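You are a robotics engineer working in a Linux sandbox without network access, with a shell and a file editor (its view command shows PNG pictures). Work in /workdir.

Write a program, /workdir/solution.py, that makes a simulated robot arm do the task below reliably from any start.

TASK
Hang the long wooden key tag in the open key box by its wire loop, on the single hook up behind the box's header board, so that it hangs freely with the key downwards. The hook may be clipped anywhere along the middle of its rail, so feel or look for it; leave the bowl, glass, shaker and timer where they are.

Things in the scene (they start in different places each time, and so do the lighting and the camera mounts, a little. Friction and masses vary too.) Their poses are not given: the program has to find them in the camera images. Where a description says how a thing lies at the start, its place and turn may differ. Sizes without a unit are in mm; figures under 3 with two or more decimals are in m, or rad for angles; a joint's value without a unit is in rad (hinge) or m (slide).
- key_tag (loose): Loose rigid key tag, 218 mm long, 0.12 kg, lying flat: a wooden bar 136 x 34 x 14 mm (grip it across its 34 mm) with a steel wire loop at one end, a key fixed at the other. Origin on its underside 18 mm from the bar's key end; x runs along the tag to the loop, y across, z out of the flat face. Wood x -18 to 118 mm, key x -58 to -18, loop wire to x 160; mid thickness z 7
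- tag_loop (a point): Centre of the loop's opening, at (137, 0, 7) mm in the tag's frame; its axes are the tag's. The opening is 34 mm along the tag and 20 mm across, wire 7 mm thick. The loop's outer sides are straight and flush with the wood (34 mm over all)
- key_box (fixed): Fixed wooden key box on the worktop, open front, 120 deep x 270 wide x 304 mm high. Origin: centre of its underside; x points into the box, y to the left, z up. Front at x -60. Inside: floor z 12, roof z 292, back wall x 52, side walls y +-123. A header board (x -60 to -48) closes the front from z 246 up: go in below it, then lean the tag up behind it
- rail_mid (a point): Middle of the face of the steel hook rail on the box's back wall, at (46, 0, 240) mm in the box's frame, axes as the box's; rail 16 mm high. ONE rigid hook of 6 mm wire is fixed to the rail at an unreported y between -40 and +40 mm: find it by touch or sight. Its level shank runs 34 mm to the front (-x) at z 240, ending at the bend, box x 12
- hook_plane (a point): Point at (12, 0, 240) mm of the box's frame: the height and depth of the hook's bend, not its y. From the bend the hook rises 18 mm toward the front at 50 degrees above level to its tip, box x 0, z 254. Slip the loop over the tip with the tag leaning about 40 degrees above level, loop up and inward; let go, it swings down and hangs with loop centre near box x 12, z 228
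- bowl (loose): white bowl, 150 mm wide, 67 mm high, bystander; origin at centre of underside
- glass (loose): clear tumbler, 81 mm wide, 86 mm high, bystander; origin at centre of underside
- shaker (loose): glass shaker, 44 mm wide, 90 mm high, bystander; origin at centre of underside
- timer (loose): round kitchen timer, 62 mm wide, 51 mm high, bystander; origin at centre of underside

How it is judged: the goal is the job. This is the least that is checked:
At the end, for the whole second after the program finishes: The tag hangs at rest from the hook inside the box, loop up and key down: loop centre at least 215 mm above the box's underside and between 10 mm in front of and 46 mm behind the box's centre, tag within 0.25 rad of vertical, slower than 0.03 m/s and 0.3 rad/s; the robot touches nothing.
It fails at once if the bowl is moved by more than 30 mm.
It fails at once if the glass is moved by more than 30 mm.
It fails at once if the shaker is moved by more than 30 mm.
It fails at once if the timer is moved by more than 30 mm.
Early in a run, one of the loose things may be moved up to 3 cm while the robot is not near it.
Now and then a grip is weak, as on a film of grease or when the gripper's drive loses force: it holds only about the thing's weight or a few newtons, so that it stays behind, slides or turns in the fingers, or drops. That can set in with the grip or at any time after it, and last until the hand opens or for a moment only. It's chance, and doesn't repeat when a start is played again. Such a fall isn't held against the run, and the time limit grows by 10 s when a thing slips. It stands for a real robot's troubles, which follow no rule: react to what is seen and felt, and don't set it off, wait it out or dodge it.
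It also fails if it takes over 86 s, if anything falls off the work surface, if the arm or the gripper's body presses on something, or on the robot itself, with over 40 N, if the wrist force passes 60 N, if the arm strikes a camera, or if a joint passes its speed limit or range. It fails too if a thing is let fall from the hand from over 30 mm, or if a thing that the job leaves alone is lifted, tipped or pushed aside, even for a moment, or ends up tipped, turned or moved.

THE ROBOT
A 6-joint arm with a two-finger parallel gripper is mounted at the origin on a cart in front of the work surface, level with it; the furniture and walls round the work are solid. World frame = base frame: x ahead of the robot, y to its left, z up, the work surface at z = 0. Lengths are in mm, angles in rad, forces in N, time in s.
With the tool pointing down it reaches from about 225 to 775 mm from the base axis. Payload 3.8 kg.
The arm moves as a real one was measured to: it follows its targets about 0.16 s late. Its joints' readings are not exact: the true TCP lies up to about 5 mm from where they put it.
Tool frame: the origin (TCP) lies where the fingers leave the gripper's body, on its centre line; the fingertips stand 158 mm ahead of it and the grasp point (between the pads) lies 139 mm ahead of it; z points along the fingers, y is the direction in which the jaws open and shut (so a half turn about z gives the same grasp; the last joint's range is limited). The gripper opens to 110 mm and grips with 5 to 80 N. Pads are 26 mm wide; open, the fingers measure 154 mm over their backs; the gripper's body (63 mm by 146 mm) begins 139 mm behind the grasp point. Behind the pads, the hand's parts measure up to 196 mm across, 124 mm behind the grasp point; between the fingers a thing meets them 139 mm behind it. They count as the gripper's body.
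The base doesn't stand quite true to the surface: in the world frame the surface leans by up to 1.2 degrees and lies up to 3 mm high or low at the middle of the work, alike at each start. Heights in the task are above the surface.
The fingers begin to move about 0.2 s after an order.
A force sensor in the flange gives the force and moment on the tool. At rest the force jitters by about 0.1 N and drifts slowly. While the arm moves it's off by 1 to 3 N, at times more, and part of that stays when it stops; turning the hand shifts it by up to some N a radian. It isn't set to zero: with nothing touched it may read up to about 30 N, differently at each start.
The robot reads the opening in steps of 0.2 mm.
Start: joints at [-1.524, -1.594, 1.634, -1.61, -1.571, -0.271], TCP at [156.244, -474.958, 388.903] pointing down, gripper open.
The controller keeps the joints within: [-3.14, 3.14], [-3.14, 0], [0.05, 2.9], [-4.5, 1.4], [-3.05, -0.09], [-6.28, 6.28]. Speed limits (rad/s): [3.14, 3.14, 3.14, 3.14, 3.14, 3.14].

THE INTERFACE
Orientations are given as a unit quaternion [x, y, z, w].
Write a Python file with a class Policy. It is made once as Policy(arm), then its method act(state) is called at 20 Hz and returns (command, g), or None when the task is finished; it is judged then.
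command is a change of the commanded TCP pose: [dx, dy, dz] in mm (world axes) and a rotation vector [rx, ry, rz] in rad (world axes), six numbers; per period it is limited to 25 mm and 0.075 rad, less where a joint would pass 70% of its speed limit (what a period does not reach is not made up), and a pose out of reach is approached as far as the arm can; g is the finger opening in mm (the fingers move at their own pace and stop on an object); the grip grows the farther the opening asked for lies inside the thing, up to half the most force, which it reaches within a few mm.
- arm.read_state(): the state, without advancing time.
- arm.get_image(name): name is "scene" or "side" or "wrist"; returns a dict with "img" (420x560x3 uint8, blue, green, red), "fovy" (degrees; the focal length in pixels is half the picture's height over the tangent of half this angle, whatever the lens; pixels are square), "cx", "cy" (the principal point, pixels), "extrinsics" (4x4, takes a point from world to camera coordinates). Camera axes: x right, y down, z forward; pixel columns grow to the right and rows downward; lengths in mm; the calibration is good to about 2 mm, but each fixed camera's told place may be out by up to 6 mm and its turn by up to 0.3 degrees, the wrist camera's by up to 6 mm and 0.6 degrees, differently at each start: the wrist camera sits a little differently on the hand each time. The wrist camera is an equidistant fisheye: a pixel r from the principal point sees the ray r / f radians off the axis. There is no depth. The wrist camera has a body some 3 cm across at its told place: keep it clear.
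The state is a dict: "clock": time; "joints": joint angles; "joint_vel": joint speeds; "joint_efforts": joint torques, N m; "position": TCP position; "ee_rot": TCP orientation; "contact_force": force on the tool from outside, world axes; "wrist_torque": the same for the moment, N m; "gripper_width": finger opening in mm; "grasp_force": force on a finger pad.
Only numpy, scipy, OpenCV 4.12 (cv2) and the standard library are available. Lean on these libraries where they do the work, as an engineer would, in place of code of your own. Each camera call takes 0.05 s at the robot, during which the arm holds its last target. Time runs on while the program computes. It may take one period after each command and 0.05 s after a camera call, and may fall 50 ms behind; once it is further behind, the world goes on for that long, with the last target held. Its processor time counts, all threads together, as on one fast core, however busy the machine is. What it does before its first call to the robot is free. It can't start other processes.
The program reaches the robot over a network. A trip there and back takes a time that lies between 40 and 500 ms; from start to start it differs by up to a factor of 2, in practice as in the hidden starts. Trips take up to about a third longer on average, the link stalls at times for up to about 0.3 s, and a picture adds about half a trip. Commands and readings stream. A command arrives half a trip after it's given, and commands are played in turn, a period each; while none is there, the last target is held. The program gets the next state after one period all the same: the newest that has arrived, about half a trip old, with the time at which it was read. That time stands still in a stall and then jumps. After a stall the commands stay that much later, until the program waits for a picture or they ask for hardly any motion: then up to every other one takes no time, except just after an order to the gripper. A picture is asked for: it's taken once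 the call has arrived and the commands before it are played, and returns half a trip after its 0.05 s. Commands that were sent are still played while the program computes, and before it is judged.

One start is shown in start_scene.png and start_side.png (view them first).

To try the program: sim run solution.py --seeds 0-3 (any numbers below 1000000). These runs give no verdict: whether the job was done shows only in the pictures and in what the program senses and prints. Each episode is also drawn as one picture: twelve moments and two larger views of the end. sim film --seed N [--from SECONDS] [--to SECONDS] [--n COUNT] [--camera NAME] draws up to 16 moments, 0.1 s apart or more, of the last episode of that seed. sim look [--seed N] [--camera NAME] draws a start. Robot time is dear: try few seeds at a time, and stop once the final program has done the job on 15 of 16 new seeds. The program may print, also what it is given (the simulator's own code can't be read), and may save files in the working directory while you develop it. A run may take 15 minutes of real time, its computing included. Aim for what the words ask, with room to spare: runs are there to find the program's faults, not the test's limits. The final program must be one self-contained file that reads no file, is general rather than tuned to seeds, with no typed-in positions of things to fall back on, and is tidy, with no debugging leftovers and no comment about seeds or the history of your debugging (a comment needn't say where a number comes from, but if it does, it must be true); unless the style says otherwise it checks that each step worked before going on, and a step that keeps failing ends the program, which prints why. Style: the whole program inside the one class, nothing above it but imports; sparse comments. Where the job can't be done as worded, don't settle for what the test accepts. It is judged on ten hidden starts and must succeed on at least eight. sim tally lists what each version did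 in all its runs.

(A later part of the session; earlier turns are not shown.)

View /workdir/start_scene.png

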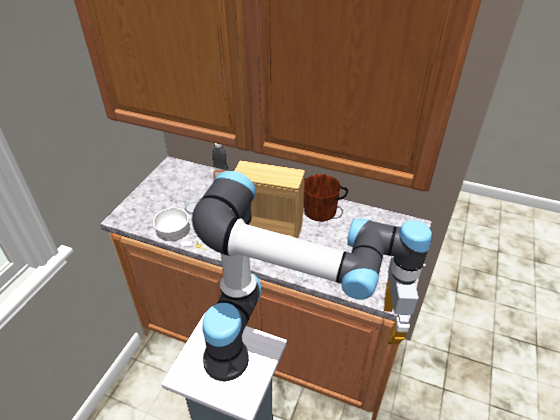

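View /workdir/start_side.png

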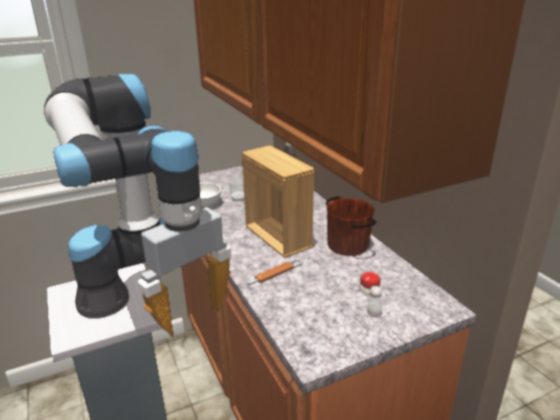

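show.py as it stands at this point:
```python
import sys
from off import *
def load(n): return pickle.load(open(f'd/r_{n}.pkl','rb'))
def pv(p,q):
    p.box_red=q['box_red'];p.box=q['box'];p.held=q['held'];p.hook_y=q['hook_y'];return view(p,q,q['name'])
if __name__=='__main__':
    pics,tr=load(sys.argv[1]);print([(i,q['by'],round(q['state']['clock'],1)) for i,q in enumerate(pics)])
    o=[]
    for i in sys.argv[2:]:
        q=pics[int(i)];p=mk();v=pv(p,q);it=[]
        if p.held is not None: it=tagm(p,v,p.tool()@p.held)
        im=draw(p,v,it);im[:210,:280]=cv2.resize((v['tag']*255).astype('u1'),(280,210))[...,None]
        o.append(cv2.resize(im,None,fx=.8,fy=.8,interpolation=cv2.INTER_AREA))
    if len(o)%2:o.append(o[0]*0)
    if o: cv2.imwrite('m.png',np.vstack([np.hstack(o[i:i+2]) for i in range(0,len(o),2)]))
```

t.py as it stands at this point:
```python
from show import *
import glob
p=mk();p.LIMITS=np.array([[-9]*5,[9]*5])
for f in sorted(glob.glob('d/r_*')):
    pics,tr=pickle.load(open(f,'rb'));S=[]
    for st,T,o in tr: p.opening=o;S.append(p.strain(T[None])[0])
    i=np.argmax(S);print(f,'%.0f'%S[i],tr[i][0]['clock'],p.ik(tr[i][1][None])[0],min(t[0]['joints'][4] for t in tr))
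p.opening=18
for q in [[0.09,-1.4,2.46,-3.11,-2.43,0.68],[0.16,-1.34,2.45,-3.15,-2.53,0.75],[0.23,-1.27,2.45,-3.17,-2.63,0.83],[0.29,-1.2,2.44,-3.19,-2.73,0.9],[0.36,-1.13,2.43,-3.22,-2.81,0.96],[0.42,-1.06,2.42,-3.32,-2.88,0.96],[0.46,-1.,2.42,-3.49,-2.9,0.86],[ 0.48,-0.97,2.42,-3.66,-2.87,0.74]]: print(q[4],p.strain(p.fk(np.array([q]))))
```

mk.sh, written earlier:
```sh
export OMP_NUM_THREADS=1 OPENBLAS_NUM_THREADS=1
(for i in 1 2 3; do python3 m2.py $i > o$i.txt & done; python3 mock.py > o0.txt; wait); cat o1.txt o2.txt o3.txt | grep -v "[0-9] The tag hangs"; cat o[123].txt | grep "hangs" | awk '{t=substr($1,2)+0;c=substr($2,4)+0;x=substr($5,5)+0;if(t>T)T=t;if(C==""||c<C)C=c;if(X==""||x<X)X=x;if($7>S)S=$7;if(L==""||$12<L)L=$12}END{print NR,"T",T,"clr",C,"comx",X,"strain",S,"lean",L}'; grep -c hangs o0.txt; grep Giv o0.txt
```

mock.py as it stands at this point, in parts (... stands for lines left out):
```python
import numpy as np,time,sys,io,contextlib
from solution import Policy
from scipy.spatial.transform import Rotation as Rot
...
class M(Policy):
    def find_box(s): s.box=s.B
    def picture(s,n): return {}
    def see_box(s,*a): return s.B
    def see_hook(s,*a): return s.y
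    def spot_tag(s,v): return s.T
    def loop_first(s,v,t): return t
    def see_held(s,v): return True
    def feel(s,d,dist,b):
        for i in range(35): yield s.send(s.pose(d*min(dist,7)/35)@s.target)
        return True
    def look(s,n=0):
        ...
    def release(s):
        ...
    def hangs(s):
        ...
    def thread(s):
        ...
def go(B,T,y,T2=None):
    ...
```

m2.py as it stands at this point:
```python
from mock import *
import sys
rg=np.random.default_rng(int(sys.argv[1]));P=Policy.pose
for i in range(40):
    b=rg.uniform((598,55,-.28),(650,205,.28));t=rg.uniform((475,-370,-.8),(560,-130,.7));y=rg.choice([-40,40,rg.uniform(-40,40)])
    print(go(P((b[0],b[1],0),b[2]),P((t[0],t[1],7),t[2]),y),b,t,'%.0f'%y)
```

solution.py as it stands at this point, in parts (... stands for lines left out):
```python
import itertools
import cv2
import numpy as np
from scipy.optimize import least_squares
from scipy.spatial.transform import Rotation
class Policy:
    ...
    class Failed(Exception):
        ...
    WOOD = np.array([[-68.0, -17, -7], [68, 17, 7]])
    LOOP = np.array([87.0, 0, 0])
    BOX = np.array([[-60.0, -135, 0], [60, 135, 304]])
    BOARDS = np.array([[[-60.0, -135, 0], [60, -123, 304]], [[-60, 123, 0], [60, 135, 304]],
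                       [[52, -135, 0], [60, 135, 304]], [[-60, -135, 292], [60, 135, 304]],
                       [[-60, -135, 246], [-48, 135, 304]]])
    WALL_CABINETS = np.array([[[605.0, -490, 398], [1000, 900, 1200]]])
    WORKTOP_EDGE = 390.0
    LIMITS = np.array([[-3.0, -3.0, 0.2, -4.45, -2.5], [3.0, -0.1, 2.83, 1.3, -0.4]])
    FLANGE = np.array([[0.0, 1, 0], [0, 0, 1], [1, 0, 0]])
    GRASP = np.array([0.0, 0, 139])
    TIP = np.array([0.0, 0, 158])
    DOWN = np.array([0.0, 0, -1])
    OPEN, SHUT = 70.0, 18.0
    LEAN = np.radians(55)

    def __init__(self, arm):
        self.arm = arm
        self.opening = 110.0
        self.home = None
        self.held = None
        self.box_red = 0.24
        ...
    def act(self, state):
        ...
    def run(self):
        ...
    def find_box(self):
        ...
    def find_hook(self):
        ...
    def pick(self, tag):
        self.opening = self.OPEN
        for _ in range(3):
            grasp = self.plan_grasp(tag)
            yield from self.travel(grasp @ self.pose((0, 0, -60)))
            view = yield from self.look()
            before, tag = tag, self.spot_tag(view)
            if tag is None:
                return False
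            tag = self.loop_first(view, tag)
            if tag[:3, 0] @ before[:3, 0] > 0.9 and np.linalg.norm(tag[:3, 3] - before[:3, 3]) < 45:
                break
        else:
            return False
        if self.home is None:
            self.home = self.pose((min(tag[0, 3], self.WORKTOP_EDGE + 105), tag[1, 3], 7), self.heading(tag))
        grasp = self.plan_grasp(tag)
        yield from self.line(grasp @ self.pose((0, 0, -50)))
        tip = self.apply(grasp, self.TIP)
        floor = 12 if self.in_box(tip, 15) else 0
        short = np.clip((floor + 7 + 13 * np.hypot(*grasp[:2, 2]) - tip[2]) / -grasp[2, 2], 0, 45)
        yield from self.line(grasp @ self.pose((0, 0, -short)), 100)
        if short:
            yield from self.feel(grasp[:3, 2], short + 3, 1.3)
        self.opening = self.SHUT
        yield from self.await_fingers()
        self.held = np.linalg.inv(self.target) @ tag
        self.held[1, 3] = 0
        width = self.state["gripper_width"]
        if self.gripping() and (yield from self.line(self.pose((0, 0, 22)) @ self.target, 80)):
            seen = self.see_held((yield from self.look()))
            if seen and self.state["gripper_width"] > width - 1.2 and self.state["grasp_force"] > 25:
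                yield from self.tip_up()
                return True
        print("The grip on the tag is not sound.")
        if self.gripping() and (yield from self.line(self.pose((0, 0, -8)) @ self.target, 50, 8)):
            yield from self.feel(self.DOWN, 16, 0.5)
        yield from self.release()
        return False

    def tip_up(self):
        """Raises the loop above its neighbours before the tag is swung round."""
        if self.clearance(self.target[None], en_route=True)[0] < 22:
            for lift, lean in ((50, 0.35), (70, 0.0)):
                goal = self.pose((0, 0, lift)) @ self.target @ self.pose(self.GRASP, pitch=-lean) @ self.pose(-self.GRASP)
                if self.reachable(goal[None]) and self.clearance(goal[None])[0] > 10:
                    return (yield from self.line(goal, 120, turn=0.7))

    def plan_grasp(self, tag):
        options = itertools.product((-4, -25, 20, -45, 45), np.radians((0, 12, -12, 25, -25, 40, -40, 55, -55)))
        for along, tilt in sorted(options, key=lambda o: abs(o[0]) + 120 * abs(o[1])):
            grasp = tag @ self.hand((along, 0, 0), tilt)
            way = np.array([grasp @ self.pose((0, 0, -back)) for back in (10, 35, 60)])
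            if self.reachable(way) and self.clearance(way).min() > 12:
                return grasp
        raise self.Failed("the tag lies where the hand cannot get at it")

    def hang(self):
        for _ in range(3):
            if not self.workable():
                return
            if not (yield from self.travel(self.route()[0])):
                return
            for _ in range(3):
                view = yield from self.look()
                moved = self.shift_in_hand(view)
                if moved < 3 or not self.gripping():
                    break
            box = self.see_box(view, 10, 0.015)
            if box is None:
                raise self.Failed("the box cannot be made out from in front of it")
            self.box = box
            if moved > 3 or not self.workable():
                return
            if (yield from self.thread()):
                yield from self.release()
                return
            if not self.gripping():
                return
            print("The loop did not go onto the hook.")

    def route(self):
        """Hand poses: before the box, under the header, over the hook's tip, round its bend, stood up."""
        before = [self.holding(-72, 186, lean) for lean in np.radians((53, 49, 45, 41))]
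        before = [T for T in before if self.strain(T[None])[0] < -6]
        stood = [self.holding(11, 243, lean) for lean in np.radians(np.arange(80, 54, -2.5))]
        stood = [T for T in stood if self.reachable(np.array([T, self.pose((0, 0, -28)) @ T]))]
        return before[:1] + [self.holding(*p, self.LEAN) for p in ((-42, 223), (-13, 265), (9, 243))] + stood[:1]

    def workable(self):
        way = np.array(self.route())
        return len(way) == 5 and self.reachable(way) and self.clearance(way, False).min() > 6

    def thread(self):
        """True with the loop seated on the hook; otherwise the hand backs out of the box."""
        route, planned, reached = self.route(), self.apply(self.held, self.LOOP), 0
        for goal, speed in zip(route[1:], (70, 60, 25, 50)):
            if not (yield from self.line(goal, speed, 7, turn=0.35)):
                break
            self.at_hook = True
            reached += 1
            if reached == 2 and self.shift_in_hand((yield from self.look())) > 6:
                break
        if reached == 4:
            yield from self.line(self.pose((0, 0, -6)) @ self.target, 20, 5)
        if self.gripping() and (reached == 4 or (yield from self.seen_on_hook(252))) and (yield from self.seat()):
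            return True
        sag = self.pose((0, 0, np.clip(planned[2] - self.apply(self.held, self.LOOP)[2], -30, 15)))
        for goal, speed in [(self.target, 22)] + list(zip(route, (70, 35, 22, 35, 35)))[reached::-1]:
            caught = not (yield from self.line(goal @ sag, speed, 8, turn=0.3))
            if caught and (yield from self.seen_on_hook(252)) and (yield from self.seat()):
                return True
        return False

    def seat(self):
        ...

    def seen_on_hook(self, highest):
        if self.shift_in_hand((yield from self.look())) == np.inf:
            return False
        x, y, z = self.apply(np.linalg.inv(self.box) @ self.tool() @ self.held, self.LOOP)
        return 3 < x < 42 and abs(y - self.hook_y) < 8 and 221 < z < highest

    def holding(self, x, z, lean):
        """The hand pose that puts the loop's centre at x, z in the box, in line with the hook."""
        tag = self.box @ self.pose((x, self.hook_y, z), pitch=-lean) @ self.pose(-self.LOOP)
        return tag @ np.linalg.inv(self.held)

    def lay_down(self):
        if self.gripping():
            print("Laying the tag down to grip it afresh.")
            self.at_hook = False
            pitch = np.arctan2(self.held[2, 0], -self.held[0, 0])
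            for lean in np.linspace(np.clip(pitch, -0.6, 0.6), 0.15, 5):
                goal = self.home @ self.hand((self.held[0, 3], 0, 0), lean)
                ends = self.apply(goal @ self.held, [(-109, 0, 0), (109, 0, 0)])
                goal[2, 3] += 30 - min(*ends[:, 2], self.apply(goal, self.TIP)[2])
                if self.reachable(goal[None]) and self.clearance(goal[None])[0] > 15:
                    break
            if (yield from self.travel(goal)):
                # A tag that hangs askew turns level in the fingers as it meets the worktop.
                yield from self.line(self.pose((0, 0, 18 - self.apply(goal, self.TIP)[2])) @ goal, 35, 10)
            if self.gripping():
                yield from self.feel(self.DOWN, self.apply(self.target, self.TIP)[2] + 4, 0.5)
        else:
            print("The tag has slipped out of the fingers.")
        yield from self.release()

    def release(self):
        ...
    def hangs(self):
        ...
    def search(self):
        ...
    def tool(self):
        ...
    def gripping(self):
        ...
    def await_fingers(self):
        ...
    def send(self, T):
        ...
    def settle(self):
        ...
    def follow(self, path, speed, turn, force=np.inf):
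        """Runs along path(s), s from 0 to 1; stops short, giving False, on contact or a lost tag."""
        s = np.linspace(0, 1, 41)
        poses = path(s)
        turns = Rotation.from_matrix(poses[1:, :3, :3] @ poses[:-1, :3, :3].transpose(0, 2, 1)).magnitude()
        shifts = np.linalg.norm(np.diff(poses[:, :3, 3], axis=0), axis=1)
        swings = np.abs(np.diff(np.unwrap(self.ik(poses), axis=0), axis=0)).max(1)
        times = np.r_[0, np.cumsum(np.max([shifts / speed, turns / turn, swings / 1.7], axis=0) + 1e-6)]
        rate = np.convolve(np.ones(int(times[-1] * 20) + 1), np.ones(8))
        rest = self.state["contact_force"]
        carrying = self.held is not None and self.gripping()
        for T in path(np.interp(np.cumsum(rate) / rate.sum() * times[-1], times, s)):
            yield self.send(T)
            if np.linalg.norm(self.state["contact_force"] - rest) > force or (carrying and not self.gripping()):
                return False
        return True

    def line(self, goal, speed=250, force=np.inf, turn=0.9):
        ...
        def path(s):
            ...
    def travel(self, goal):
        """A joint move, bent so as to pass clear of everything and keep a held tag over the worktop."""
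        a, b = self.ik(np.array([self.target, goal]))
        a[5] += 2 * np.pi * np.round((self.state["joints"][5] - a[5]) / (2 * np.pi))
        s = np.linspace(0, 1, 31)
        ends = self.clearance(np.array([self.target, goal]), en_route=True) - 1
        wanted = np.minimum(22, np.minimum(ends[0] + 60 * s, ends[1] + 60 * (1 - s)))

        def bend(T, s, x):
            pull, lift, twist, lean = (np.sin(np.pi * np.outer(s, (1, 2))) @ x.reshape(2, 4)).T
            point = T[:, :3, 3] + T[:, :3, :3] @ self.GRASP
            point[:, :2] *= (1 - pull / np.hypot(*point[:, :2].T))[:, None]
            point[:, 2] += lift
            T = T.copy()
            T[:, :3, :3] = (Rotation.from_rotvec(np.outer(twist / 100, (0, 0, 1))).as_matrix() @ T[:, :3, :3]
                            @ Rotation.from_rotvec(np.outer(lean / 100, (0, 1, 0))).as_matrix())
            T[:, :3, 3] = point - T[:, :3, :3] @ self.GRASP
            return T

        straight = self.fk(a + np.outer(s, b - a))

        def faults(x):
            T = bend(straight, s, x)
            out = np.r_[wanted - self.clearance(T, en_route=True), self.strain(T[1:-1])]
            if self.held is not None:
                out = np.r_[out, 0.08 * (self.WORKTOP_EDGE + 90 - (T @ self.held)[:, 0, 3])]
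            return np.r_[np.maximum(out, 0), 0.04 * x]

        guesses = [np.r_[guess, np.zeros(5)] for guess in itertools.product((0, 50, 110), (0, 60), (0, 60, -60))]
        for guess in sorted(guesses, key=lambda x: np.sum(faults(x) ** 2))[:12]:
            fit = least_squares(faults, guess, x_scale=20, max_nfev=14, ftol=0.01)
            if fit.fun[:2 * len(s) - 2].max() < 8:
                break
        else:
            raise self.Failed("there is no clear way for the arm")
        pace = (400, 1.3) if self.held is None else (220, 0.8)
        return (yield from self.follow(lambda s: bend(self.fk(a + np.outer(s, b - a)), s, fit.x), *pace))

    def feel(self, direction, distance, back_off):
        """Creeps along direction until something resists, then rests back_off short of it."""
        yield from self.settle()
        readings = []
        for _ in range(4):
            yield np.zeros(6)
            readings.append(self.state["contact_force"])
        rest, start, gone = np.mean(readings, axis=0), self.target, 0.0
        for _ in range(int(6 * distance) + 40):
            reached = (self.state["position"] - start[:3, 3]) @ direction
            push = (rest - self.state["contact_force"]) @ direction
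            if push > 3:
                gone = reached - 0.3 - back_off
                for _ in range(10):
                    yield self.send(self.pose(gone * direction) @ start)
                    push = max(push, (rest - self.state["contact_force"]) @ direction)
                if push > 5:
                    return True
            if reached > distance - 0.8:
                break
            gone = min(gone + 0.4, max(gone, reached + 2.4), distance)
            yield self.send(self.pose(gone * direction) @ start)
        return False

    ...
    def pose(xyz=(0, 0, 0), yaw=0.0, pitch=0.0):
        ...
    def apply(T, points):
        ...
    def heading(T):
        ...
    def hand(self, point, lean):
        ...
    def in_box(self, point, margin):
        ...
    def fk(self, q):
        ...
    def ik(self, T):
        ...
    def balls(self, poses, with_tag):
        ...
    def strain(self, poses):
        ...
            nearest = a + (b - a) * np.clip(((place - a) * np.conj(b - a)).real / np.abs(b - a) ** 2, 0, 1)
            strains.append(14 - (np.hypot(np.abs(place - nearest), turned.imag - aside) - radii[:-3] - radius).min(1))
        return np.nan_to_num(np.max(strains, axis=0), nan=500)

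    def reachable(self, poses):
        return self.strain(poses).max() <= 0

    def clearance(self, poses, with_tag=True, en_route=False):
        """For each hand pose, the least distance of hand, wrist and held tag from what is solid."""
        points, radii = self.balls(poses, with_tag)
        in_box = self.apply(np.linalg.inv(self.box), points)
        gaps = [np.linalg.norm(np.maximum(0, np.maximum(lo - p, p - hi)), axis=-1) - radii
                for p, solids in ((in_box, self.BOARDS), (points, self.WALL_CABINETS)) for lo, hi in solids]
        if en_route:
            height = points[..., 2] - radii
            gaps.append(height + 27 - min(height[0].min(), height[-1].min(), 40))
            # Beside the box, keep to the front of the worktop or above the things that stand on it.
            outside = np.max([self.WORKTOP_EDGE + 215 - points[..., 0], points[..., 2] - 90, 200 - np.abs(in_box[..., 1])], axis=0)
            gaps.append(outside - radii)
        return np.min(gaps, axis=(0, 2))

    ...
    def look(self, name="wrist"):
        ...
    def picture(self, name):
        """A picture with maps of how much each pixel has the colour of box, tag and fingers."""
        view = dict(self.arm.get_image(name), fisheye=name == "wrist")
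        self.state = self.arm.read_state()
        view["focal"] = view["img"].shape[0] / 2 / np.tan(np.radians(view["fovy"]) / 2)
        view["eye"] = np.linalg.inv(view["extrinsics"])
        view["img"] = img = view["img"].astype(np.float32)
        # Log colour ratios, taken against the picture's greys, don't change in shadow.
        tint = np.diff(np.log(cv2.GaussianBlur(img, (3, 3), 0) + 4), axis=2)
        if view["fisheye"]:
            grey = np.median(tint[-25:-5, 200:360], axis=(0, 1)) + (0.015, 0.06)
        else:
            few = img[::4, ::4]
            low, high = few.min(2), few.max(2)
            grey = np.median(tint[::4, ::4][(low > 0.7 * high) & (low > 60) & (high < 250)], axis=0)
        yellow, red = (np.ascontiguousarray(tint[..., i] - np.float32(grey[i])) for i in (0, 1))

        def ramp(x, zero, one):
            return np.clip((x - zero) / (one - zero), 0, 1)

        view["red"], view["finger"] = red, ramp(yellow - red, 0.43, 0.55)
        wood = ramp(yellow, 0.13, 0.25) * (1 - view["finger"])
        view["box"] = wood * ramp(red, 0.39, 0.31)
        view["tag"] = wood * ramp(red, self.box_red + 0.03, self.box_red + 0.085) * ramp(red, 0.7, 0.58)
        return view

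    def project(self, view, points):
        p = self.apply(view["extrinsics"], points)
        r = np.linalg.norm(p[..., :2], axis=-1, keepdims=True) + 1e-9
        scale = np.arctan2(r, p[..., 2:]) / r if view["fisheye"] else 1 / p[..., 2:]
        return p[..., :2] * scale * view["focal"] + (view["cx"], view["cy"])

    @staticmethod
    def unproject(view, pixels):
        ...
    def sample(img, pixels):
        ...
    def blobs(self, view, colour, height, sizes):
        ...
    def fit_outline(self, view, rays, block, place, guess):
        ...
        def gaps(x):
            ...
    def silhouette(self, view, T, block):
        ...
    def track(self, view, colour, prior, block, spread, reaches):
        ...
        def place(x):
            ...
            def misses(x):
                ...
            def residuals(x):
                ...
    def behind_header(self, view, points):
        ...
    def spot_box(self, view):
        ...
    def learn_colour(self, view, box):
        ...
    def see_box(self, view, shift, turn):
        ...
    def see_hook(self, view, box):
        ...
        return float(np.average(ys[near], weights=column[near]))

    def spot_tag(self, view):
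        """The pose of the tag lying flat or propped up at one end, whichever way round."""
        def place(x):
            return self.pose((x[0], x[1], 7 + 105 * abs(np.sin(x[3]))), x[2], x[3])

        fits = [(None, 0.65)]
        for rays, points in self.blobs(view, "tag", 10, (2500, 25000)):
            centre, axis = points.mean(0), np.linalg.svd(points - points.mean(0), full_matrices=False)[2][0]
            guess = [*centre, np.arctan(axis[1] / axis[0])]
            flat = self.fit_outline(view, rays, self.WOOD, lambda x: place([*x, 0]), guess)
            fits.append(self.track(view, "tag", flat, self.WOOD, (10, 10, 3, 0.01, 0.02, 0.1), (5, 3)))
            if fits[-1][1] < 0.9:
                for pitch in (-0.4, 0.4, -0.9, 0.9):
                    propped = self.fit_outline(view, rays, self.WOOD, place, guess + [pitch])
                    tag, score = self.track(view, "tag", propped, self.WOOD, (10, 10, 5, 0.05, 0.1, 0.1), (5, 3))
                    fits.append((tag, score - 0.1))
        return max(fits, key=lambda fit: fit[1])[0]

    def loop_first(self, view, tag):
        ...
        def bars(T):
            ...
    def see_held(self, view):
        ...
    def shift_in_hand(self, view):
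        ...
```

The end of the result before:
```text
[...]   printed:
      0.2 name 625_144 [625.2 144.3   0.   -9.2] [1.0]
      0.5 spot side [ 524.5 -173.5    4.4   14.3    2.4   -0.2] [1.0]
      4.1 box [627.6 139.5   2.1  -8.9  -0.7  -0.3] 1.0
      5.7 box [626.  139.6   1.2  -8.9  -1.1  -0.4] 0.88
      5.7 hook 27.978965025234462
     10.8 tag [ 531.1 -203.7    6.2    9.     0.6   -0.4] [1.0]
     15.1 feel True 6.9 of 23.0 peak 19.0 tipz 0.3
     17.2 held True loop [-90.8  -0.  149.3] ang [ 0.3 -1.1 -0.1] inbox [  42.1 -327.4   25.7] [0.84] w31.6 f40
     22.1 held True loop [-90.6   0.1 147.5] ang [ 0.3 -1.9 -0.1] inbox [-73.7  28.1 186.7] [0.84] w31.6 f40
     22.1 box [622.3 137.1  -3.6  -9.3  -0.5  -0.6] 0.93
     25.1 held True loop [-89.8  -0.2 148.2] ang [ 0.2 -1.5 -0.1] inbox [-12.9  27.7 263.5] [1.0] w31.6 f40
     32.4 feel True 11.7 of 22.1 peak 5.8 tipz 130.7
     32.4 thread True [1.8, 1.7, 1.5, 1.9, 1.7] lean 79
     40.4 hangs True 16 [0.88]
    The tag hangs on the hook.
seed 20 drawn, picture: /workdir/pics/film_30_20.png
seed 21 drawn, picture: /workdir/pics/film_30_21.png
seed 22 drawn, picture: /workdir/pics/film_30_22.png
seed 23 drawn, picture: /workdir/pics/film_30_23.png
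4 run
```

```bash
cd /workdir; cat > t.py <<'E'
from show import *
o=[]
for n,i in [('619_183',1),('619_183',6),('631_103',1),('627_133',1)]:
    pics,tr=load(n);q=pics[i];p=mk();v=pv(p,q);print(q['name'],q['box_red'])
    c=np.s_[170:380,200:420]
    o.append(np.hstack([q['img'][c],cv2.cvtColor((v['tag']*255).astype('u1'),8)[c],cv2.applyColorMap(np.clip(v['red']*500,0,255).astype('u1'),cv2.COLORMAP_TURBO)[c]]))
cv2.imwrite('m.png',cv2.resize(np.vstack(o),None,fx=2,fy=2,interpolation=0))
for n in['620_122','617_84']:
    pics,tr=load(n);q=pics[5];p=mk();v=pv(p,q);p.see_held(v);p.opening=18;w=np.array(p.route());print(len(w),p.strain(w),p.clearance(w,False),np.degrees(np.arccos(-w[:,2,2])))
E
python3 t.py
```

View /workdir/m.png

```text
side 0.23598848283290863
side 0.21759599447250366
side 0.2557537853717804
side 0.24068142473697662
4 [ -0.96 -34.09 -49.86 -42.94] [67.27 40.63 49.   51.51] [67.99 67.99 67.99 72.99]
4 [-10.91 -43.78 -57.54 -58.53] [65.03 40.95 47.94 46.91] [67.32 67.32 67.32 72.32]
```

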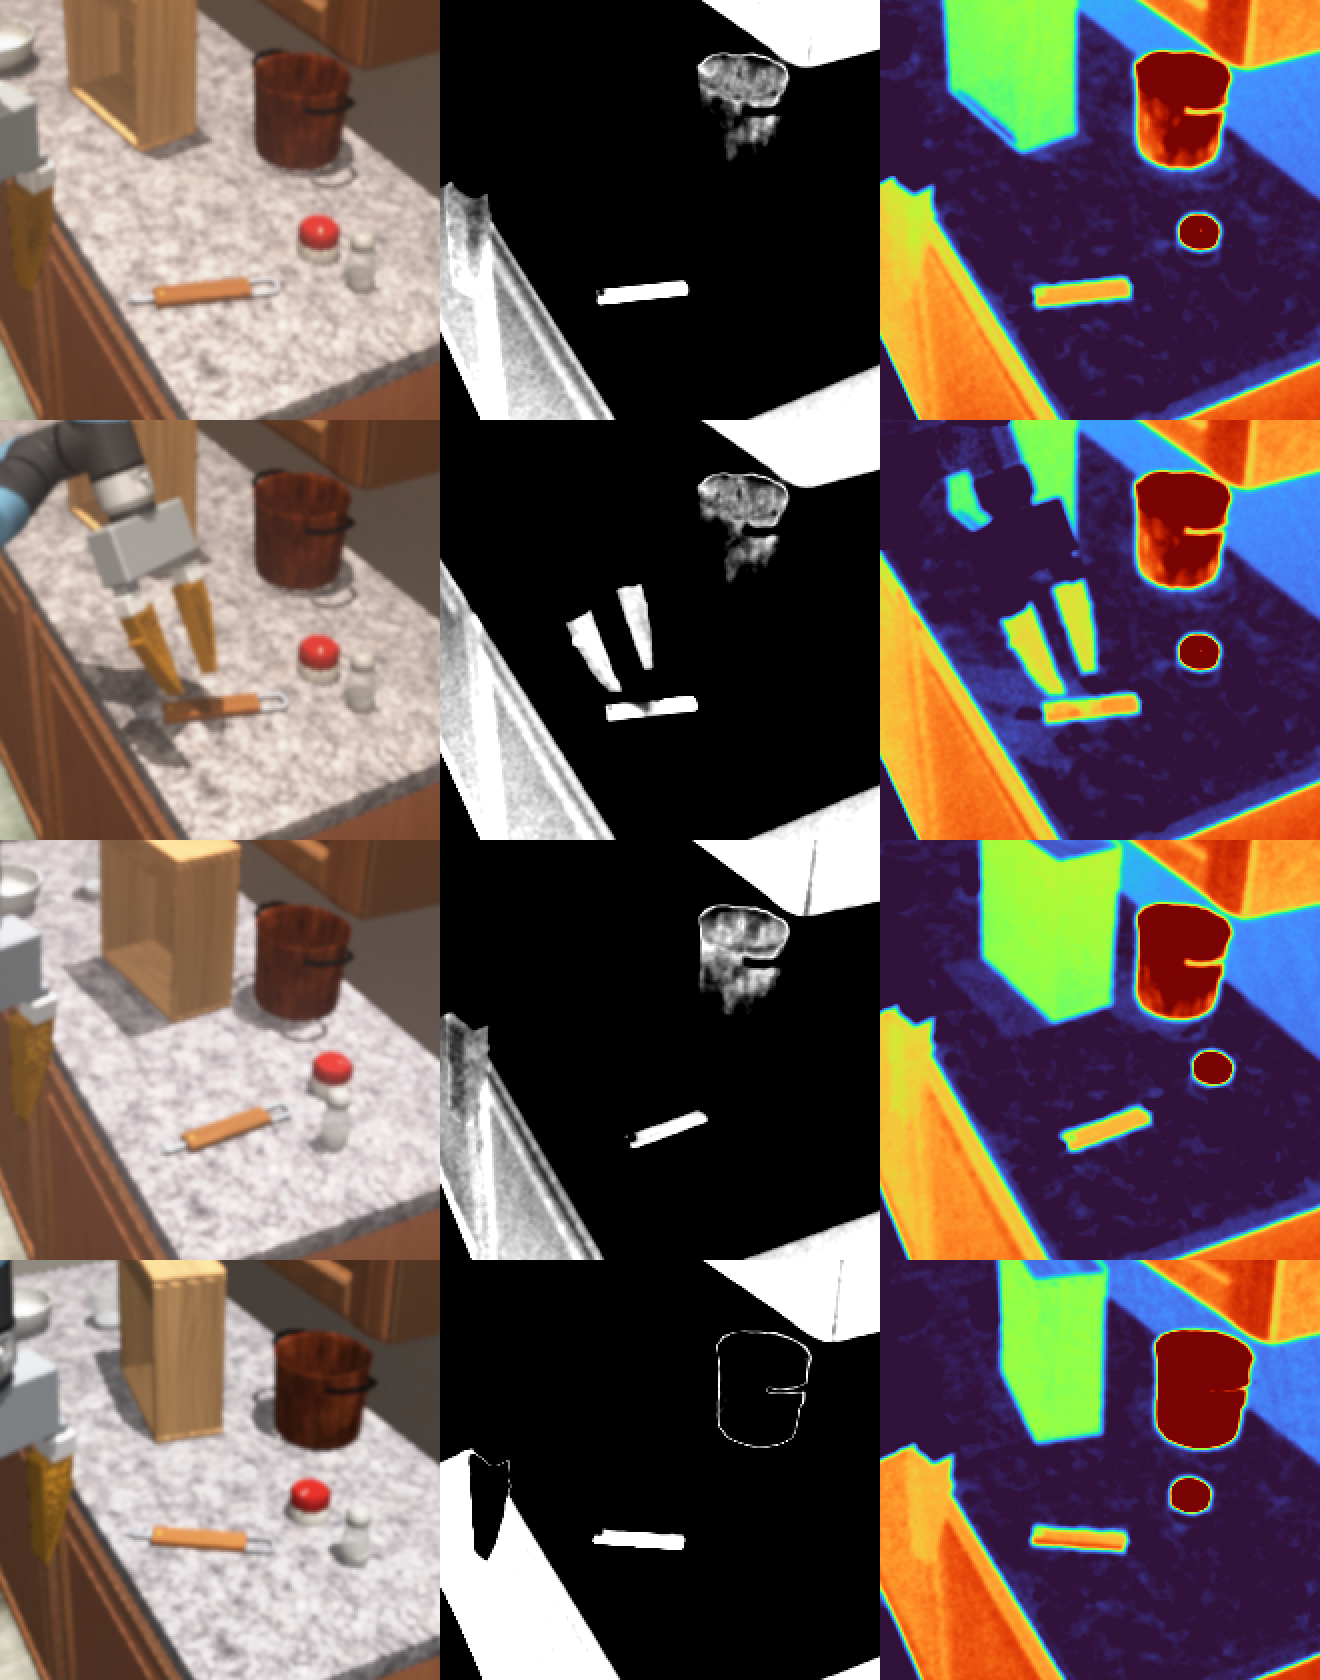

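```bash
cd /workdir; python3 - <<'E'
s=open('solution.py').read()
def rep(a,b):
    global s
    assert s.count(a)==1,a
    s=s.replace(a,b)
rep('''ramp(red, 0.7, 0.58)
        return view
''','''ramp(red, 0.7, 0.58)
        if not view["fisheye"]:
            # The fixed cameras blur the tag into the worktop and show the fingers in its colour.
            view["tag"] = cv2.dilate(view["tag"], np.ones((5, 5))) * ramp(red, 0.13, 0.23)
            points, radii = self.balls(self.tool()[None], False)
            for point, radius in zip(points[0], radii):
                size = (radius + 8) * view["focal"] / np.linalg.norm(point - view["eye"][:3, 3])
                cv2.circle(view["tag"], self.project(view, point).round().astype(int), int(size) + 1, 0, -1)
        return view
''')
rep("if fits[-1][1] < 0.9:","if view[\"fisheye\"] and fits[-1][1] < 0.8:")
rep("before = [self.holding(-72, 186, lean) for lean in np.radians((53, 49, 45, 41))]","before = [self.holding(x, 186, np.radians(lean))\n                  for x, lean in ((-72, 53), (-72, 49), (-70, 45), (-62, 41), (-52, 37), (-42, 33))]")
rep("(-42, 223)","(-38, 229)")
a=s.index('    def plan_grasp(self'); b=s.index('    def hang(self')
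s=s[:a]+'''    def plan_grasp(self, tag):
        """The grasp nearest to square on the tag's middle that is free, if possible one fit to hang it with."""
        options = itertools.product((-4, -25, 20, -45, 45), np.radians((0, 12, -12, 25, -25, 40, -40, 55, -55)))
        free = []
        for along, tilt in sorted(options, key=lambda o: abs(o[0]) + 120 * abs(o[1])):
            grasp = tag @ self.hand((along, 0, 0), tilt)
            way = np.array([grasp @ self.pose((0, 0, -back)) for back in (10, 35, 60)])
            if self.reachable(way) and self.clearance(way).min() > 12:
                if abs(tilt) < 0.3 and self.workable(np.linalg.inv(way[0]) @ tag):
                    return grasp
                free.append(grasp)
        if not free:
            raise self.Failed("the tag lies where the hand cannot get at it")
        return free[0]

'''+s[b:]
rep("            if not self.workable():","            if not self.workable(self.held):")
rep("or not self.workable():","or not self.workable(self.held):")
rep("self.travel(self.route()[0])","self.travel(self.route(self.held)[0])")
rep("reached = self.route(),","reached = self.route(self.held),")
a=s.index('    def route(self'); b=s.index('    def thread(self')
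s=s[:a]+'''    def route(self, held):
        """Hand poses: before the box, under the header, over the hook's tip, round its bend, stood up."""
        def holding(x, z, degrees):
            loop = self.box @ self.pose((x, self.hook_y, z), pitch=-np.radians(degrees))
            return loop @ self.pose(-self.LOOP) @ np.linalg.inv(held)

        before = np.array([holding(x, 186, lean) for x, lean in ((-72, 53), (-72, 49), (-70, 45), (-62, 41), (-52, 37), (-42, 33))])
        stood = np.array([holding(11, 243, lean) for lean in np.arange(80, 54, -2.5)])
        fine = np.maximum(self.strain(stood), self.strain(self.pose((0, 0, -30)) @ stood)) <= 0
        threading = [holding(x, z, 55) for x, z in ((-38, 229), (-13, 265), (9, 243))]
        return [*before[self.strain(before) < -6][:1], *threading, *stood[fine][:1]]

    def workable(self, held):
        way = np.array(self.route(held))
        return len(way) == 5 and self.reachable(way) and self.clearance(way, False).min() > 6

'''+s[b:]
a=s.index('    def holding(self'); b=s.index('    def lay_down(self')
s=s[:a]+s[b:]
rep("    LEAN = np.radians(55)\n","")
rep('''        if self.gripping() and (yield from self.line(self.pose((0, 0, -8)) @ self.target, 50, 8)):
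            yield from self.feel(self.DOWN, 16, 0.5)
''','''        if self.gripping() and (yield from self.line(self.pose((0, 0, -10)) @ self.target, 50, 8)):
            yield from self.feel(self.DOWN, 10, 0.5, 1.3)
''')
rep('''(0, 0, 18 - self.apply(goal, self.TIP)[2])) @ goal, 35, 10)
            if self.gripping():
                yield from self.feel(self.DOWN, self.apply(self.target, self.TIP)[2] + 4, 0.5)
''','''(0, 0, 14 - self.apply(goal, self.TIP)[2])) @ goal, 35, 10)
            if self.gripping():
                yield from self.feel(self.DOWN, max(self.apply(self.target, self.TIP)[2] - 5, 1), 0.5, 1.3)
''')
rep('''    def feel(self, direction, distance, back_off):
        """Creeps along direction until something resists, then rests back_off short of it."""''','''    def feel(self, direction, distance, back_off, lead=2.4):
        """Creeps on, at most lead ahead of the last reading, until something resists; rests back_off short of it."""''')
rep("reached + 2.4","reached + lead")
rep("int(6 * distance) + 40","int(16 * distance / lead) + 40")
open('solution.py','w').write(s)
E
cat > t.py <<'E'
from show import *
import glob
for f in sorted(glob.glob('d/r_*')):
  pics,tr=pickle.load(open(f,'rb'))
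  for q in pics:
    p=mk();v=pv(p,q);sc=[];tk=p.track
    def t(*a): r=tk(*a);sc.append(round(float(r[1]),2));return r
    p.track=t
    if q['by'] in('pick','search','act','survey') and q['held'] is None and p.box is not None:
        T=p.spot_tag(v)
        if q['name']!='wrist' or T is None or min(sc)<.9: print(f,q['name'],six(T),sc)
E
python3 t.py; bash mk.sh
```

```text
d/r_617_84.pkl side [ 574.8  -249.57    4.5    25.63    2.28   -0.15] [1.0]
d/r_618_103.pkl side [ 500.   -274.15    4.23    0.15    1.4    -0.24] [1.0, 0.43, 0.37]
d/r_618_161.pkl side [ 512.13 -257.77    3.62  -12.16    0.75   -0.39] [1.0]
d/r_619_183.pkl side [ 505.83 -322.36    2.49  -16.09    0.44   -0.42] [0.93]
d/r_619_183.pkl wrist None []
d/r_619_183.pkl wrist None []
d/r_619_183.pkl side [ 519.84 -320.87    3.53  -14.19    0.71   -0.4 ] [0.91]
d/r_619_183.pkl wrist None []
d/r_619_183.pkl wrist None []
d/r_619_183.pkl side [ 520.85 -320.27    2.61  -15.67    0.71   -0.39] [1.0, 0.0]
d/r_620_122.pkl side [ 574.73 -186.41    4.97   20.      2.18   -0.19] [1.0, 0.38]
d/r_623_191.pkl side [ 512.68 -261.12    4.51   17.14    1.86   -0.24] [1.0, 0.38, 0.3, 0.66]
d/r_623_191.pkl wrist [ 521.08 -255.96    2.6    13.1    -0.63    0.02] [0.85]
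d/r_625_144.pkl side [ 524.32 -173.54    4.57   13.29    2.12   -0.24] [1.0, 0.2, 0.35]
d/r_627_133.pkl side [ 499.07 -249.32    3.56  -28.83    0.23   -0.46] [0.96, 0.0]
d/r_627_133.pkl wrist None []
d/r_627_133.pkl wrist None []
d/r_627_133.pkl side [ 515.67 -273.91    3.6   -29.74    0.39   -0.45] [0.99, 0.0]
d/r_627_182.pkl side [ 509.15 -248.4     4.23    9.52    1.99   -0.27] [1.0, 0.35]
d/r_627_94.pkl side [ 514.18 -241.11    4.28   12.9     2.17   -0.25] [1.0, 0.3]
d/r_627_94.pkl wrist None [0.27, 0.27, 0.26, 0.26, 0.0]
d/r_627_94.pkl side [500.42 159.64   4.51  11.89   2.87  -0.25] [0.99, 0.45, 0.45, 0.18]
d/r_628_113.pkl side [ 556.4  -289.46    3.77  -31.74   -0.24   -0.43] [1.0]
d/r_628_113.pkl side [ 548.75 -307.85    4.45  -31.84   -0.41   -0.3 ] [0.93]
d/r_630_171.pkl side [ 502.59 -252.34    3.91   11.94    2.45   -0.28] [1.0, 0.35, 0.39]
d/r_631_103.pkl side [ 544.7  -313.9     4.41    7.82    1.95   -0.31] [0.77]
d/r_631_71.pkl side [ 482.52 -337.17    1.91  -41.95   -1.12   -0.38] [1.0]
d/r_635_110.pkl side [ 534.46 -136.88    4.66   34.13    2.3    -0.13] [1.0]
79 T 31.3 clr 7 comx 425 strain 2 lean 70
4
Traceback (most recent call last):
  File "/workdir/mock.py", line 51, in <module>
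    print(k,u,'x%.0f'%T2[0,3],go(B,P((t[0],t[1],7),t[2]),y,T2))
                              ~~^^^^^^^^^^^^^^^^^^^^^^^^^^^^^^
  File "/workdir/mock.py", line 33, in go
    with contextlib.redirect_stdout(f): r=p.act(dict(position=X[:3,3].copy(),ee_rot=Rot.from_matrix(X[:3,:3]).as_quat(),joints=q,contact_force=np.zeros(3),gripper_width=w,grasp_force=40,clock=n*.05))
                                          ~~~~~^^^^^^^^^^^^^^^^^^^^^^^^^^^^^^^^^^^^^^^^^^^^^^^^^^^^^^^^^^^^^^^^^^^^^^^^^^^^^^^^^^^^^^^^^^^^^^^^^^^^^^^^^^^^^^^^^^^^^^^^^^^^^^^^^^^^^^^^^^^^^^^^^^^^^^^^
  File "/workdir/solution.py", line 42, in act
    return next(self.steps), self.opening
           ~~~~^^^^^^^^^^^^
  File "/workdir/solution.py", line 63, in run
    yield from self.lay_down()
  File "/workdir/solution.py", line 243, in lay_down
    yield from self.feel(self.DOWN, max(self.apply(self.target, self.TIP)[2] - 5, 1), 0.5, 1.3)
               ~~~~~~~~~^^^^^^^^^^^^^^^^^^^^^^^^^^^^^^^^^^^^^^^^^^^^^^^^^^^^^^^^^^^^^^^^^^^^^^^
TypeError: M.feel() takes 4 positional arguments but 5 were given
Traceback (most recent call last):
  File "/workdir/m2.py", line 6, in <module>
    print(go(P((b[0],b[1],0),b[2]),P((t[0],t[1],7),t[2]),y),b,t,'%.0f'%y)
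          ~~^^^^^^^^^^^^^^^^^^^^^^^^^^^^^^^^^^^^^^^^^^^^^^^
  File "/workdir/mock.py", line 33, in go
    with contextlib.redirect_stdout(f): r=p.act(dict(position=X[:3,3].copy(),ee_rot=Rot.from_matrix(X[:3,:3]).as_quat(),joints=q,contact_force=np.zeros(3),gripper_width=w,grasp_force=40,clock=n*.05))
                                          ~~~~~^^^^^^^^^^^^^^^^^^^^^^^^^^^^^^^^^^^^^^^^^^^^^^^^^^^^^^^^^^^^^^^^^^^^^^^^^^^^^^^^^^^^^^^^^^^^^^^^^^^^^^^^^^^^^^^^^^^^^^^^^^^^^^^^^^^^^^^^^^^^^^^^^^^^^^^^
  File "/workdir/solution.py", line 42, in act
    return next(self.steps), self.opening
           ~~~~^^^^^^^^^^^^
  File "/workdir/solution.py", line 63, in run
    yield from self.lay_down()
  File "/workdir/solution.py", line 243, in lay_down
    yield from self.feel(self.DOWN, max(self.apply(self.target, self.TIP)[2] - 5, 1), 0.5, 1.3)
               ~~~~~~~~~^^^^^^^^^^^^^^^^^^^^^^^^^^^^^^^^^^^^^^^^^^^^^^^^^^^^^^^^^^^^^^^^^^^^^^^
TypeError: M.feel() takes 4 positional arguments but 5 were given
Traceback (most recent call last):
  File "/workdir/m2.py", line 6, in <module>
    print(go(P((b[0],b[1],0),b[2]),P((t[0],t[1],7),t[2]),y),b,t,'%.0f'%y)
          ~~^^^^^^^^^^^^^^^^^^^^^^^^^^^^^^^^^^^^^^^^^^^^^^^
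  File "/workdir/mock.py", line 33, in go
    with contextlib.redirect_stdout(f): r=p.act(dict(position=X[:3,3].copy(),ee_rot=Rot.from_matrix(X[:3,:3]).as_quat(),joints=q,contact_force=np.zeros(3),gripper_width=w,grasp_force=40,clock=n*.05))
                                          ~~~~~^^^^^^^^^^^^^^^^^^^^^^^^^^^^^^^^^^^^^^^^^^^^^^^^^^^^^^^^^^^^^^^^^^^^^^^^^^^^^^^^^^^^^^^^^^^^^^^^^^^^^^^^^^^^^^^^^^^^^^^^^^^^^^^^^^^^^^^^^^^^^^^^^^^^^^^^
  File "/workdir/solution.py", line 42, in act
    return next(self.steps), self.opening
           ~~~~^^^^^^^^^^^^
  File "/workdir/solution.py", line 63, in run
    yield from self.lay_down()
  File "/workdir/solution.py", line 243, in lay_down
    yield from self.feel(self.DOWN, max(self.apply(self.target, self.TIP)[2] - 5, 1), 0.5, 1.3)
               ~~~~~~~~~^^^^^^^^^^^^^^^^^^^^^^^^^^^^^^^^^^^^^^^^^^^^^^^^^^^^^^^^^^^^^^^^^^^^^^^
TypeError: M.feel() takes 4 positional arguments but 5 were given
```

```bash
cd /workdir; sed -i 's/def feel(s,d,dist,b):/def feel(s,d,dist,b,l=0):/' mock.py; sed -i 's/(560,-130,.7)/(600,-170,.7)/' m2.py; python3 - <<'E'
s=open('solution.py').read()
s=s.replace("fits = [(None, 0.65)]","fits = [(None, 0.7)]")
a="            guess = [*centre, np.arctan"
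s=s.replace(a,"            if not -20 < centre[0] - self.WORKTOP_EDGE < 380:\n                continue\n"+a)
open('solution.py','w').write(s)
E
bash mk.sh; grep -h "clr[0-9] " o[123].txt; sim run dev.py --seeds 22-22 | cut -c1-190;  sim run dev.py --seeds 24-26 | cut -c1-190
```

```text
T15.1 clr21 dq0.086 dr0.066 comx578 strain -8 q6 3.7 z3 lean 0 Giving up: there is no clear way for the arm| [609.01 179.69  -0.24] [ 578.19 -337.1    -0.24] -15
T39.0 clr22 dq0.084 dr0.065 comx475 strain -2 q6 3.0 z0 lean 73 Laying the tag|The tag hangs | [599.13 103.36   0.16] [ 579.68 -300.23    0.47] -40
119 T 39 clr 2 comx 416 strain 5 lean 60
58
2 [-101.66   39.49    1.38    0.  ] x521 T17.1 clr24 dq0.085 dr0.065 comx487 strain -11 q6 2.9 z0 lean 0 Giving up: the tag lies where the hand cannot get at it|
2 [-91.99  27.91  -1.52   0.  ] x520 T18.4 clr22 dq0.085 dr0.064 comx463 strain -1 q6 3.2 z0 lean 0 Giving up: the tag lies where the hand cannot get at it|
T29.0 clr2 dq0.086 dr0.066 comx437 strain -8 q6 3.6 z3 lean 68 The tag hangs | [624.61 197.57  -0.2 ] [ 593.58 -307.63   -0.17] -40
T27.2 clr2 dq0.085 dr0.065 comx448 strain 1 q6 3.4 z3 lean 63 The tag hangs | [615.77 136.55  -0.17] [ 599.52 -321.36   -0.41] -34
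T28.4 clr8 dq0.084 dr0.065 comx434 strain 0 q6 3.5 z0 lean 80 The tag hangs | [616.1  127.11  -0.23] [ 543.34 -185.71    0.04] 40
seed 22: ran (38.39 s, 0.24 s of it while the program computed)
  peaks (forces smoothed over 0.04 s; joint_speed as a share of its limit): {'wrist_N': 13.64, 'joint_speed': 0.53}
  printed:
      0.2 name 617_84 [616.8  83.6   0.    2.9] [0.0, 1.0]
      0.7 spot side [ 574.8 -249.5    4.5   25.6    2.3   -0.1] [1.0]
      4.0 box [620.   78.4  -3.    3.7  -0.2  -0.6] 0.97
      6.1 box [619.   77.5  -1.    3.6  -0.5  -0.8] 0.86
      6.1 hook 38.50879843609737
     11.3 tag [ 584.9 -274.6    1.2   22.5    0.5   -0.3] [1.0]
     15.5 feel True 6.3 of 30.5 peak 13.1 tipz 3.4
     17.9 held True loop [-89.1  -0.1 178.2] ang [ 0.4 11.8  0.1] inbox [  26.3 -321.5   19.4] [1.0] w31.6 f40
     22.6 held True loop [-89.6   0.1 175.8] ang [ 0.5 10.7  0.1] inbox [-53.6  38.7 187.7] [1.0] w31.6 f40
     22.6 box [618.1  75.6  -5.8   3.5  -0.9  -0.9] 0.93
     25.9 held True loop [-88.9  -0.  177. ] ang [ 0.4 11.   0.1] inbox [-12.3  38.5 263.6] [1.0] w31.6 f40
     32.2 feel True 8.5 of 22.0 peak 8.0 tipz 142.8
     32.2 thread True [1.4, 2.6, 1.1, 1.4, 1.2] lean 72
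     37.0 hangs True 5 [1.0]
    The tag hangs on the hook.
seed 22 drawn, picture: /workdir/pics/film_31_22.png
1 run
seed 24: ran (42.76 s, 0.19 s of it while the program computed)
  peaks (forces smoothed over 0.04 s; joint_speed as a share of its limit): {'wrist_N': 20.58, 'joint_speed': 0.54}
  printed:
      0.3 name 614_103 [614.4 103.4   0.   -0.8] [1.0, 0.3]
      0.9 spot side [ 504.1 -142.7    4.4   27.4    2.6   -0.2] [1.0]
      4.3 box [614.8 100.   -9.1   0.1  -0.3  -0.6] 0.92
      6.3 box [615.8  99.8  -7.8  -0.1  -0.6  -0.8] 0.85
      6.3 hook 5.602052615202227
     11.6 tag [ 491.9 -162.6   -1.7   23.    -0.8   -0.2] [1.0]
     16.3 feel True 7.8 of 30.9 peak 20.2 tipz -0.6
     18.8 held True loop [-92.3   4.1 158.1] ang [-0.7 -0.2  0.2] inbox [ -43.6 -224.5   27.7] [0.84] w31.6 f40
     23.8 held True loop [-92.6   4.  155.6] ang [-0.7 -0.9  0.2] inbox [-73.7   5.5 187.7] [0.85] w31.6 f40
     23.8 box [621.2 111.6  -2.4   0.3  -1.   -0.6] 0.93
     26.9 held True loop [-91.5   4.  156.2] ang [-0.8 -1.1  0.2] inbox [-13.1   5.6 263.5] [1.0] w31.6 f40
     33.9 feel True 7.8 of 21.7 peak 8.9 tipz 137.9
     33.9 thread True [1.7, 1.7, 1.9, 1.7, 1.4] lean 73
     41.2 hangs True 10 [0.99]
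    The tag hangs on the hook.
seed 25: ran (35.84 s, 0.25 s of it while the program computed)
  peaks (forces smoothed over 0.04 s; joint_speed as a share of its limit): {'wrist_N': 13.51, 'joint_speed': 0.55}
  printed:
      0.2 name 587_146 [587.3 146.2   0.   -3.4] [0.97]
      0.5 spot side [ 567.  -219.9    4.4    1.6    1.8   -0.3] [1.0]
      4.0 box [583.2 129.2  -2.3  -3.2  -0.3  -0.9] 1.0
      5.6 box [581.8 129.6  -0.8  -3.5  -0.5  -0.9] 0.89
      5.6 hook -24.524194160274412
     10.5 tag [ 569.4 -244.2    3.4   -3.1    0.4   -0.2] [1.0]
     14.3 feel True 7.4 of 28.3 peak 13.8 tipz 2.4
     16.4 held True loop [-89.5   3.3 175.8] ang [-0.6 12.2 -0.2] inbox [  98.1 -370.3   18.8] [1.0] w31.6 f40
     22.5 held True loop [-89.6   3.4 174.7] ang [-0.6 11.6 -0.2] inbox [-52.9 -24.4 186.5] [1.0] w31.6 f40
     22.5 box [580.9 141.   -6.1  -2.9  -0.9  -0.5] 0.93
     25.5 held True loop [-88.5   3.4 173. ] ang [-0.7  9.7 -0.1] inbox [-15.1 -24.6 264.4] [1.0] w31.6 f40
     31.1 feel True 9.9 of 22.6 peak 6.9 tipz 143.0
     31.1 thread True [1.6, 1.8, 1.6, 1.4, 1.3] lean 70
     34.5 hangs True 4 [1.0]
    The tag hangs on the hook.
seed 26: ran (39.86 s, 0.22 s of it while the program computed)
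  peaks (forces smoothed over 0.04 s; joint_speed as a share of its limit): {'wrist_N': 17.05, 'joint_speed': 0.53}
  printed:
      0.3 name 621_87 [621.3  86.8   0.    4. ] [1.0]
      0.6 spot side [ 525.4 -308.8    3.    -5.     1.9   -0.3] [1.0]
      3.9 box [625.2  80.3   3.    4.4  -0.6  -0.3] 1.0
      5.7 box [622.7  81.3   3.8   4.4  -0.9  -0.3] 0.91
      5.7 hook 3.7073470435158686
     10.4 tag [ 533.  -302.7    3.9  -11.1   -0.5   -0. ] [1.0]
     14.5 feel True 5.7 of 25.2 peak 16.2 tipz 1.4
     16.8 held True loop [-91.2   1.2 153.8] ang [-0.4 -0.6  0.1] inbox [ -34.1 -398.1   23. ] [0.84] w31.6 f40
     20.9 held True loop [-91.5   1.2 152.1] ang [-0.4 -1.   0.1] inbox [-73.1   3.8 187.1] [0.86] w31.6 f40
     20.9 box [616.7  84.6  -6.8   4.7  -0.6  -0.1] 0.92
     23.8 held True loop [-90.1   1.2 151. ] ang [-0.4 -2.2 -0. ] inbox [-14.8   3.7 264.2] [1.0] w31.6 f40
     31.2 feel True 11.3 of 22.0 peak 9.4 tipz 130.1
     31.2 thread True [1.6, 2.2, 1.8, 1.7, 1.7] lean 72
     38.5 hangs True 12 [0.9]
    The tag hangs on the hook.
seed 24 drawn, picture: /workdir/pics/film_34_24.png
seed 25 drawn, picture: /workdir/pics/film_34_25.png
seed 26 drawn, picture: /workdir/pics/film_34_26.png
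3 run
```

```bash
cd /workdir; python3 - <<'E'
s=open('solution.py').read()
def rep(a,b):
    global s
    assert s.count(a)==1,a
    s=s.replace(a,b)
a=s.index('    def clearance(self'); b=s.index('    # Sight')
s=s[:a]+'''    def clearance(self, poses, with_tag=True):
        """For each hand pose, the least distance of hand, wrist and held tag from the box and the cabinets."""
        points, radii = self.balls(poses, with_tag)
        in_box = self.apply(np.linalg.inv(self.box), points)
        gaps = [np.linalg.norm(np.maximum(0, np.maximum(lo - p, p - hi)), axis=-1) - radii
                for p, solids in ((in_box, self.BOARDS), (points, self.WALL_CABINETS)) for lo, hi in solids]
        return np.min(gaps, axis=(0, 2))

    def margins(self, poses):
        """Distances from what is solid, from the worktop, and from where other things stand beside the box."""
        points, radii = self.balls(poses, True)
        aside = np.abs(self.apply(np.linalg.inv(self.box), points)[..., 1])
        things = np.max([self.WORKTOP_EDGE + 215 - points[..., 0], points[..., 2] - 90, 200 - aside], axis=0)
        return np.array([self.clearance(poses), (points[..., 2] - radii).min(1), (things - radii).min(1)])

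'''+s[b:]
rep("self.clearance(self.target[None], en_route=True)[0] < 22","self.margins(self.target[None])[2, 0] < 22")
rep('''        ends = self.clearance(np.array([self.target, goal]), en_route=True) - 1
        wanted = np.minimum(22, np.minimum(ends[0] + 60 * s, ends[1] + 60 * (1 - s)))
''','''        ends = self.margins(np.array([self.target, goal])) - 1
        wanted = np.minimum([[22], [15], [15]], np.minimum(ends[:, :1] + 60 * s, ends[:, 1:] + 60 * (1 - s)))
''')
rep("np.outer(s, (1, 2))) @ x.reshape(2, 4)","np.outer(s, (1, 2, 3))) @ x.reshape(3, 4)")
rep("np.zeros(5)]","np.zeros(9)]")
rep("wanted - self.clearance(T, en_route=True), self.strain(T[1:-1])","(wanted - self.margins(T)).max(0), self.strain(T[1:-1])")
rep("0.04 * x]","np.repeat((0.04, 0.05, 0.08), 4) * x]")
rep("s = np.linspace(0, 1, 31)","s = np.linspace(0, 1, 41)")
rep("s = np.linspace(0, 1, 41)\n        poses = path(s)","s = np.linspace(0, 1, 61)\n        poses = path(s)")
open('solution.py','w').write(s)
E
sed -i 's/(598,55,-.28),(650,205,.28)/(572,55,-.26),(645,205,.26)/; s/^    print(go/    t0=time.time();print(go/; s/%y)$/%y,"cpu%.1f"%(time.time()-t0))/' m2.py; bash mk.sh;  grep -h "clr-\?[0-9] " o[123].txt; cat o[123].txt | grep -o "cpu.*" | sort -k1.4n | tail -4
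```

```text
T38.4 clr22 dq0.085 dr0.065 comx452 strain 0 q6 3.0 z0 lean 73 Laying the tag|The tag hangs | [605.53  64.35   0.07] [ 581.58 -251.41   -0.41] 40 cpu2.6
T39.0 clr15 dq0.084 dr0.065 comx457 strain 11 q6 2.9 z0 lean 72 Laying the tag|The tag hangs | [592.01  56.06   0.08] [ 564.99 -202.89   -0.38] -23 cpu3.7
T39.9 clr22 dq0.085 dr0.065 comx454 strain 10 q6 3.0 z0 lean 70 Laying the tag|The tag hangs | [573.79 156.02   0.22] [ 578.35 -192.9     0.19] -20 cpu6.0
T40.9 clr11 dq0.085 dr0.065 comx454 strain 23 q6 3.0 z0 lean 73 Laying the tag|The tag hangs | [583.    61.7    0.06] [ 536.59 -321.29   -0.01] -40 cpu4.7
T41.2 clr11 dq0.085 dr0.064 comx449 strain 28 q6 2.9 z0 lean 73 Laying the tag|The tag hangs | [573.59 103.36   0.15] [ 579.68 -300.23    0.47] -40 cpu6.2
T40.8 clr11 dq0.085 dr0.065 comx455 strain 23 q6 2.9 z0 lean 75 Laying the tag|The tag hangs | [578.25  90.52   0.16] [ 547.77 -351.17   -0.15] -40 cpu5.2
T38.7 clr9 dq0.085 dr0.064 comx456 strain 0 q6 3.0 z0 lean 72 Laying the tag|The tag hangs | [577.68 184.97   0.2 ] [ 595.31 -342.86   -0.63] -40 cpu4.1
T40.8 clr21 dq0.084 dr0.064 comx455 strain 1 q6 3.2 z0 lean 73 Laying the tag|The tag hangs | [586.48 145.03  -0.01] [ 577.57 -328.06    0.52] -40 cpu4.6
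120 T 41.2 clr 9 comx 392 strain 28 lean 60
58
2 [-101.66   39.49    1.38    0.  ] x521 T17.1 clr24 dq0.085 dr0.065 comx487 strain -11 q6 2.9 z0 lean 0 Giving up: the tag lies where the hand cannot get at it|
2 [-91.99  27.91  -1.52   0.  ] x520 T18.4 clr22 dq0.085 dr0.064 comx461 strain 0 q6 3.2 z0 lean 0 Giving up: the tag lies where the hand cannot get at it|
T38.7 clr9 dq0.085 dr0.064 comx456 strain 0 q6 3.0 z0 lean 72 Laying the tag|The tag hangs | [577.68 184.97   0.2 ] [ 595.31 -342.86   -0.63] -40 cpu4.1
cpu6.0
cpu6.0
cpu6.2
cpu7.5
```

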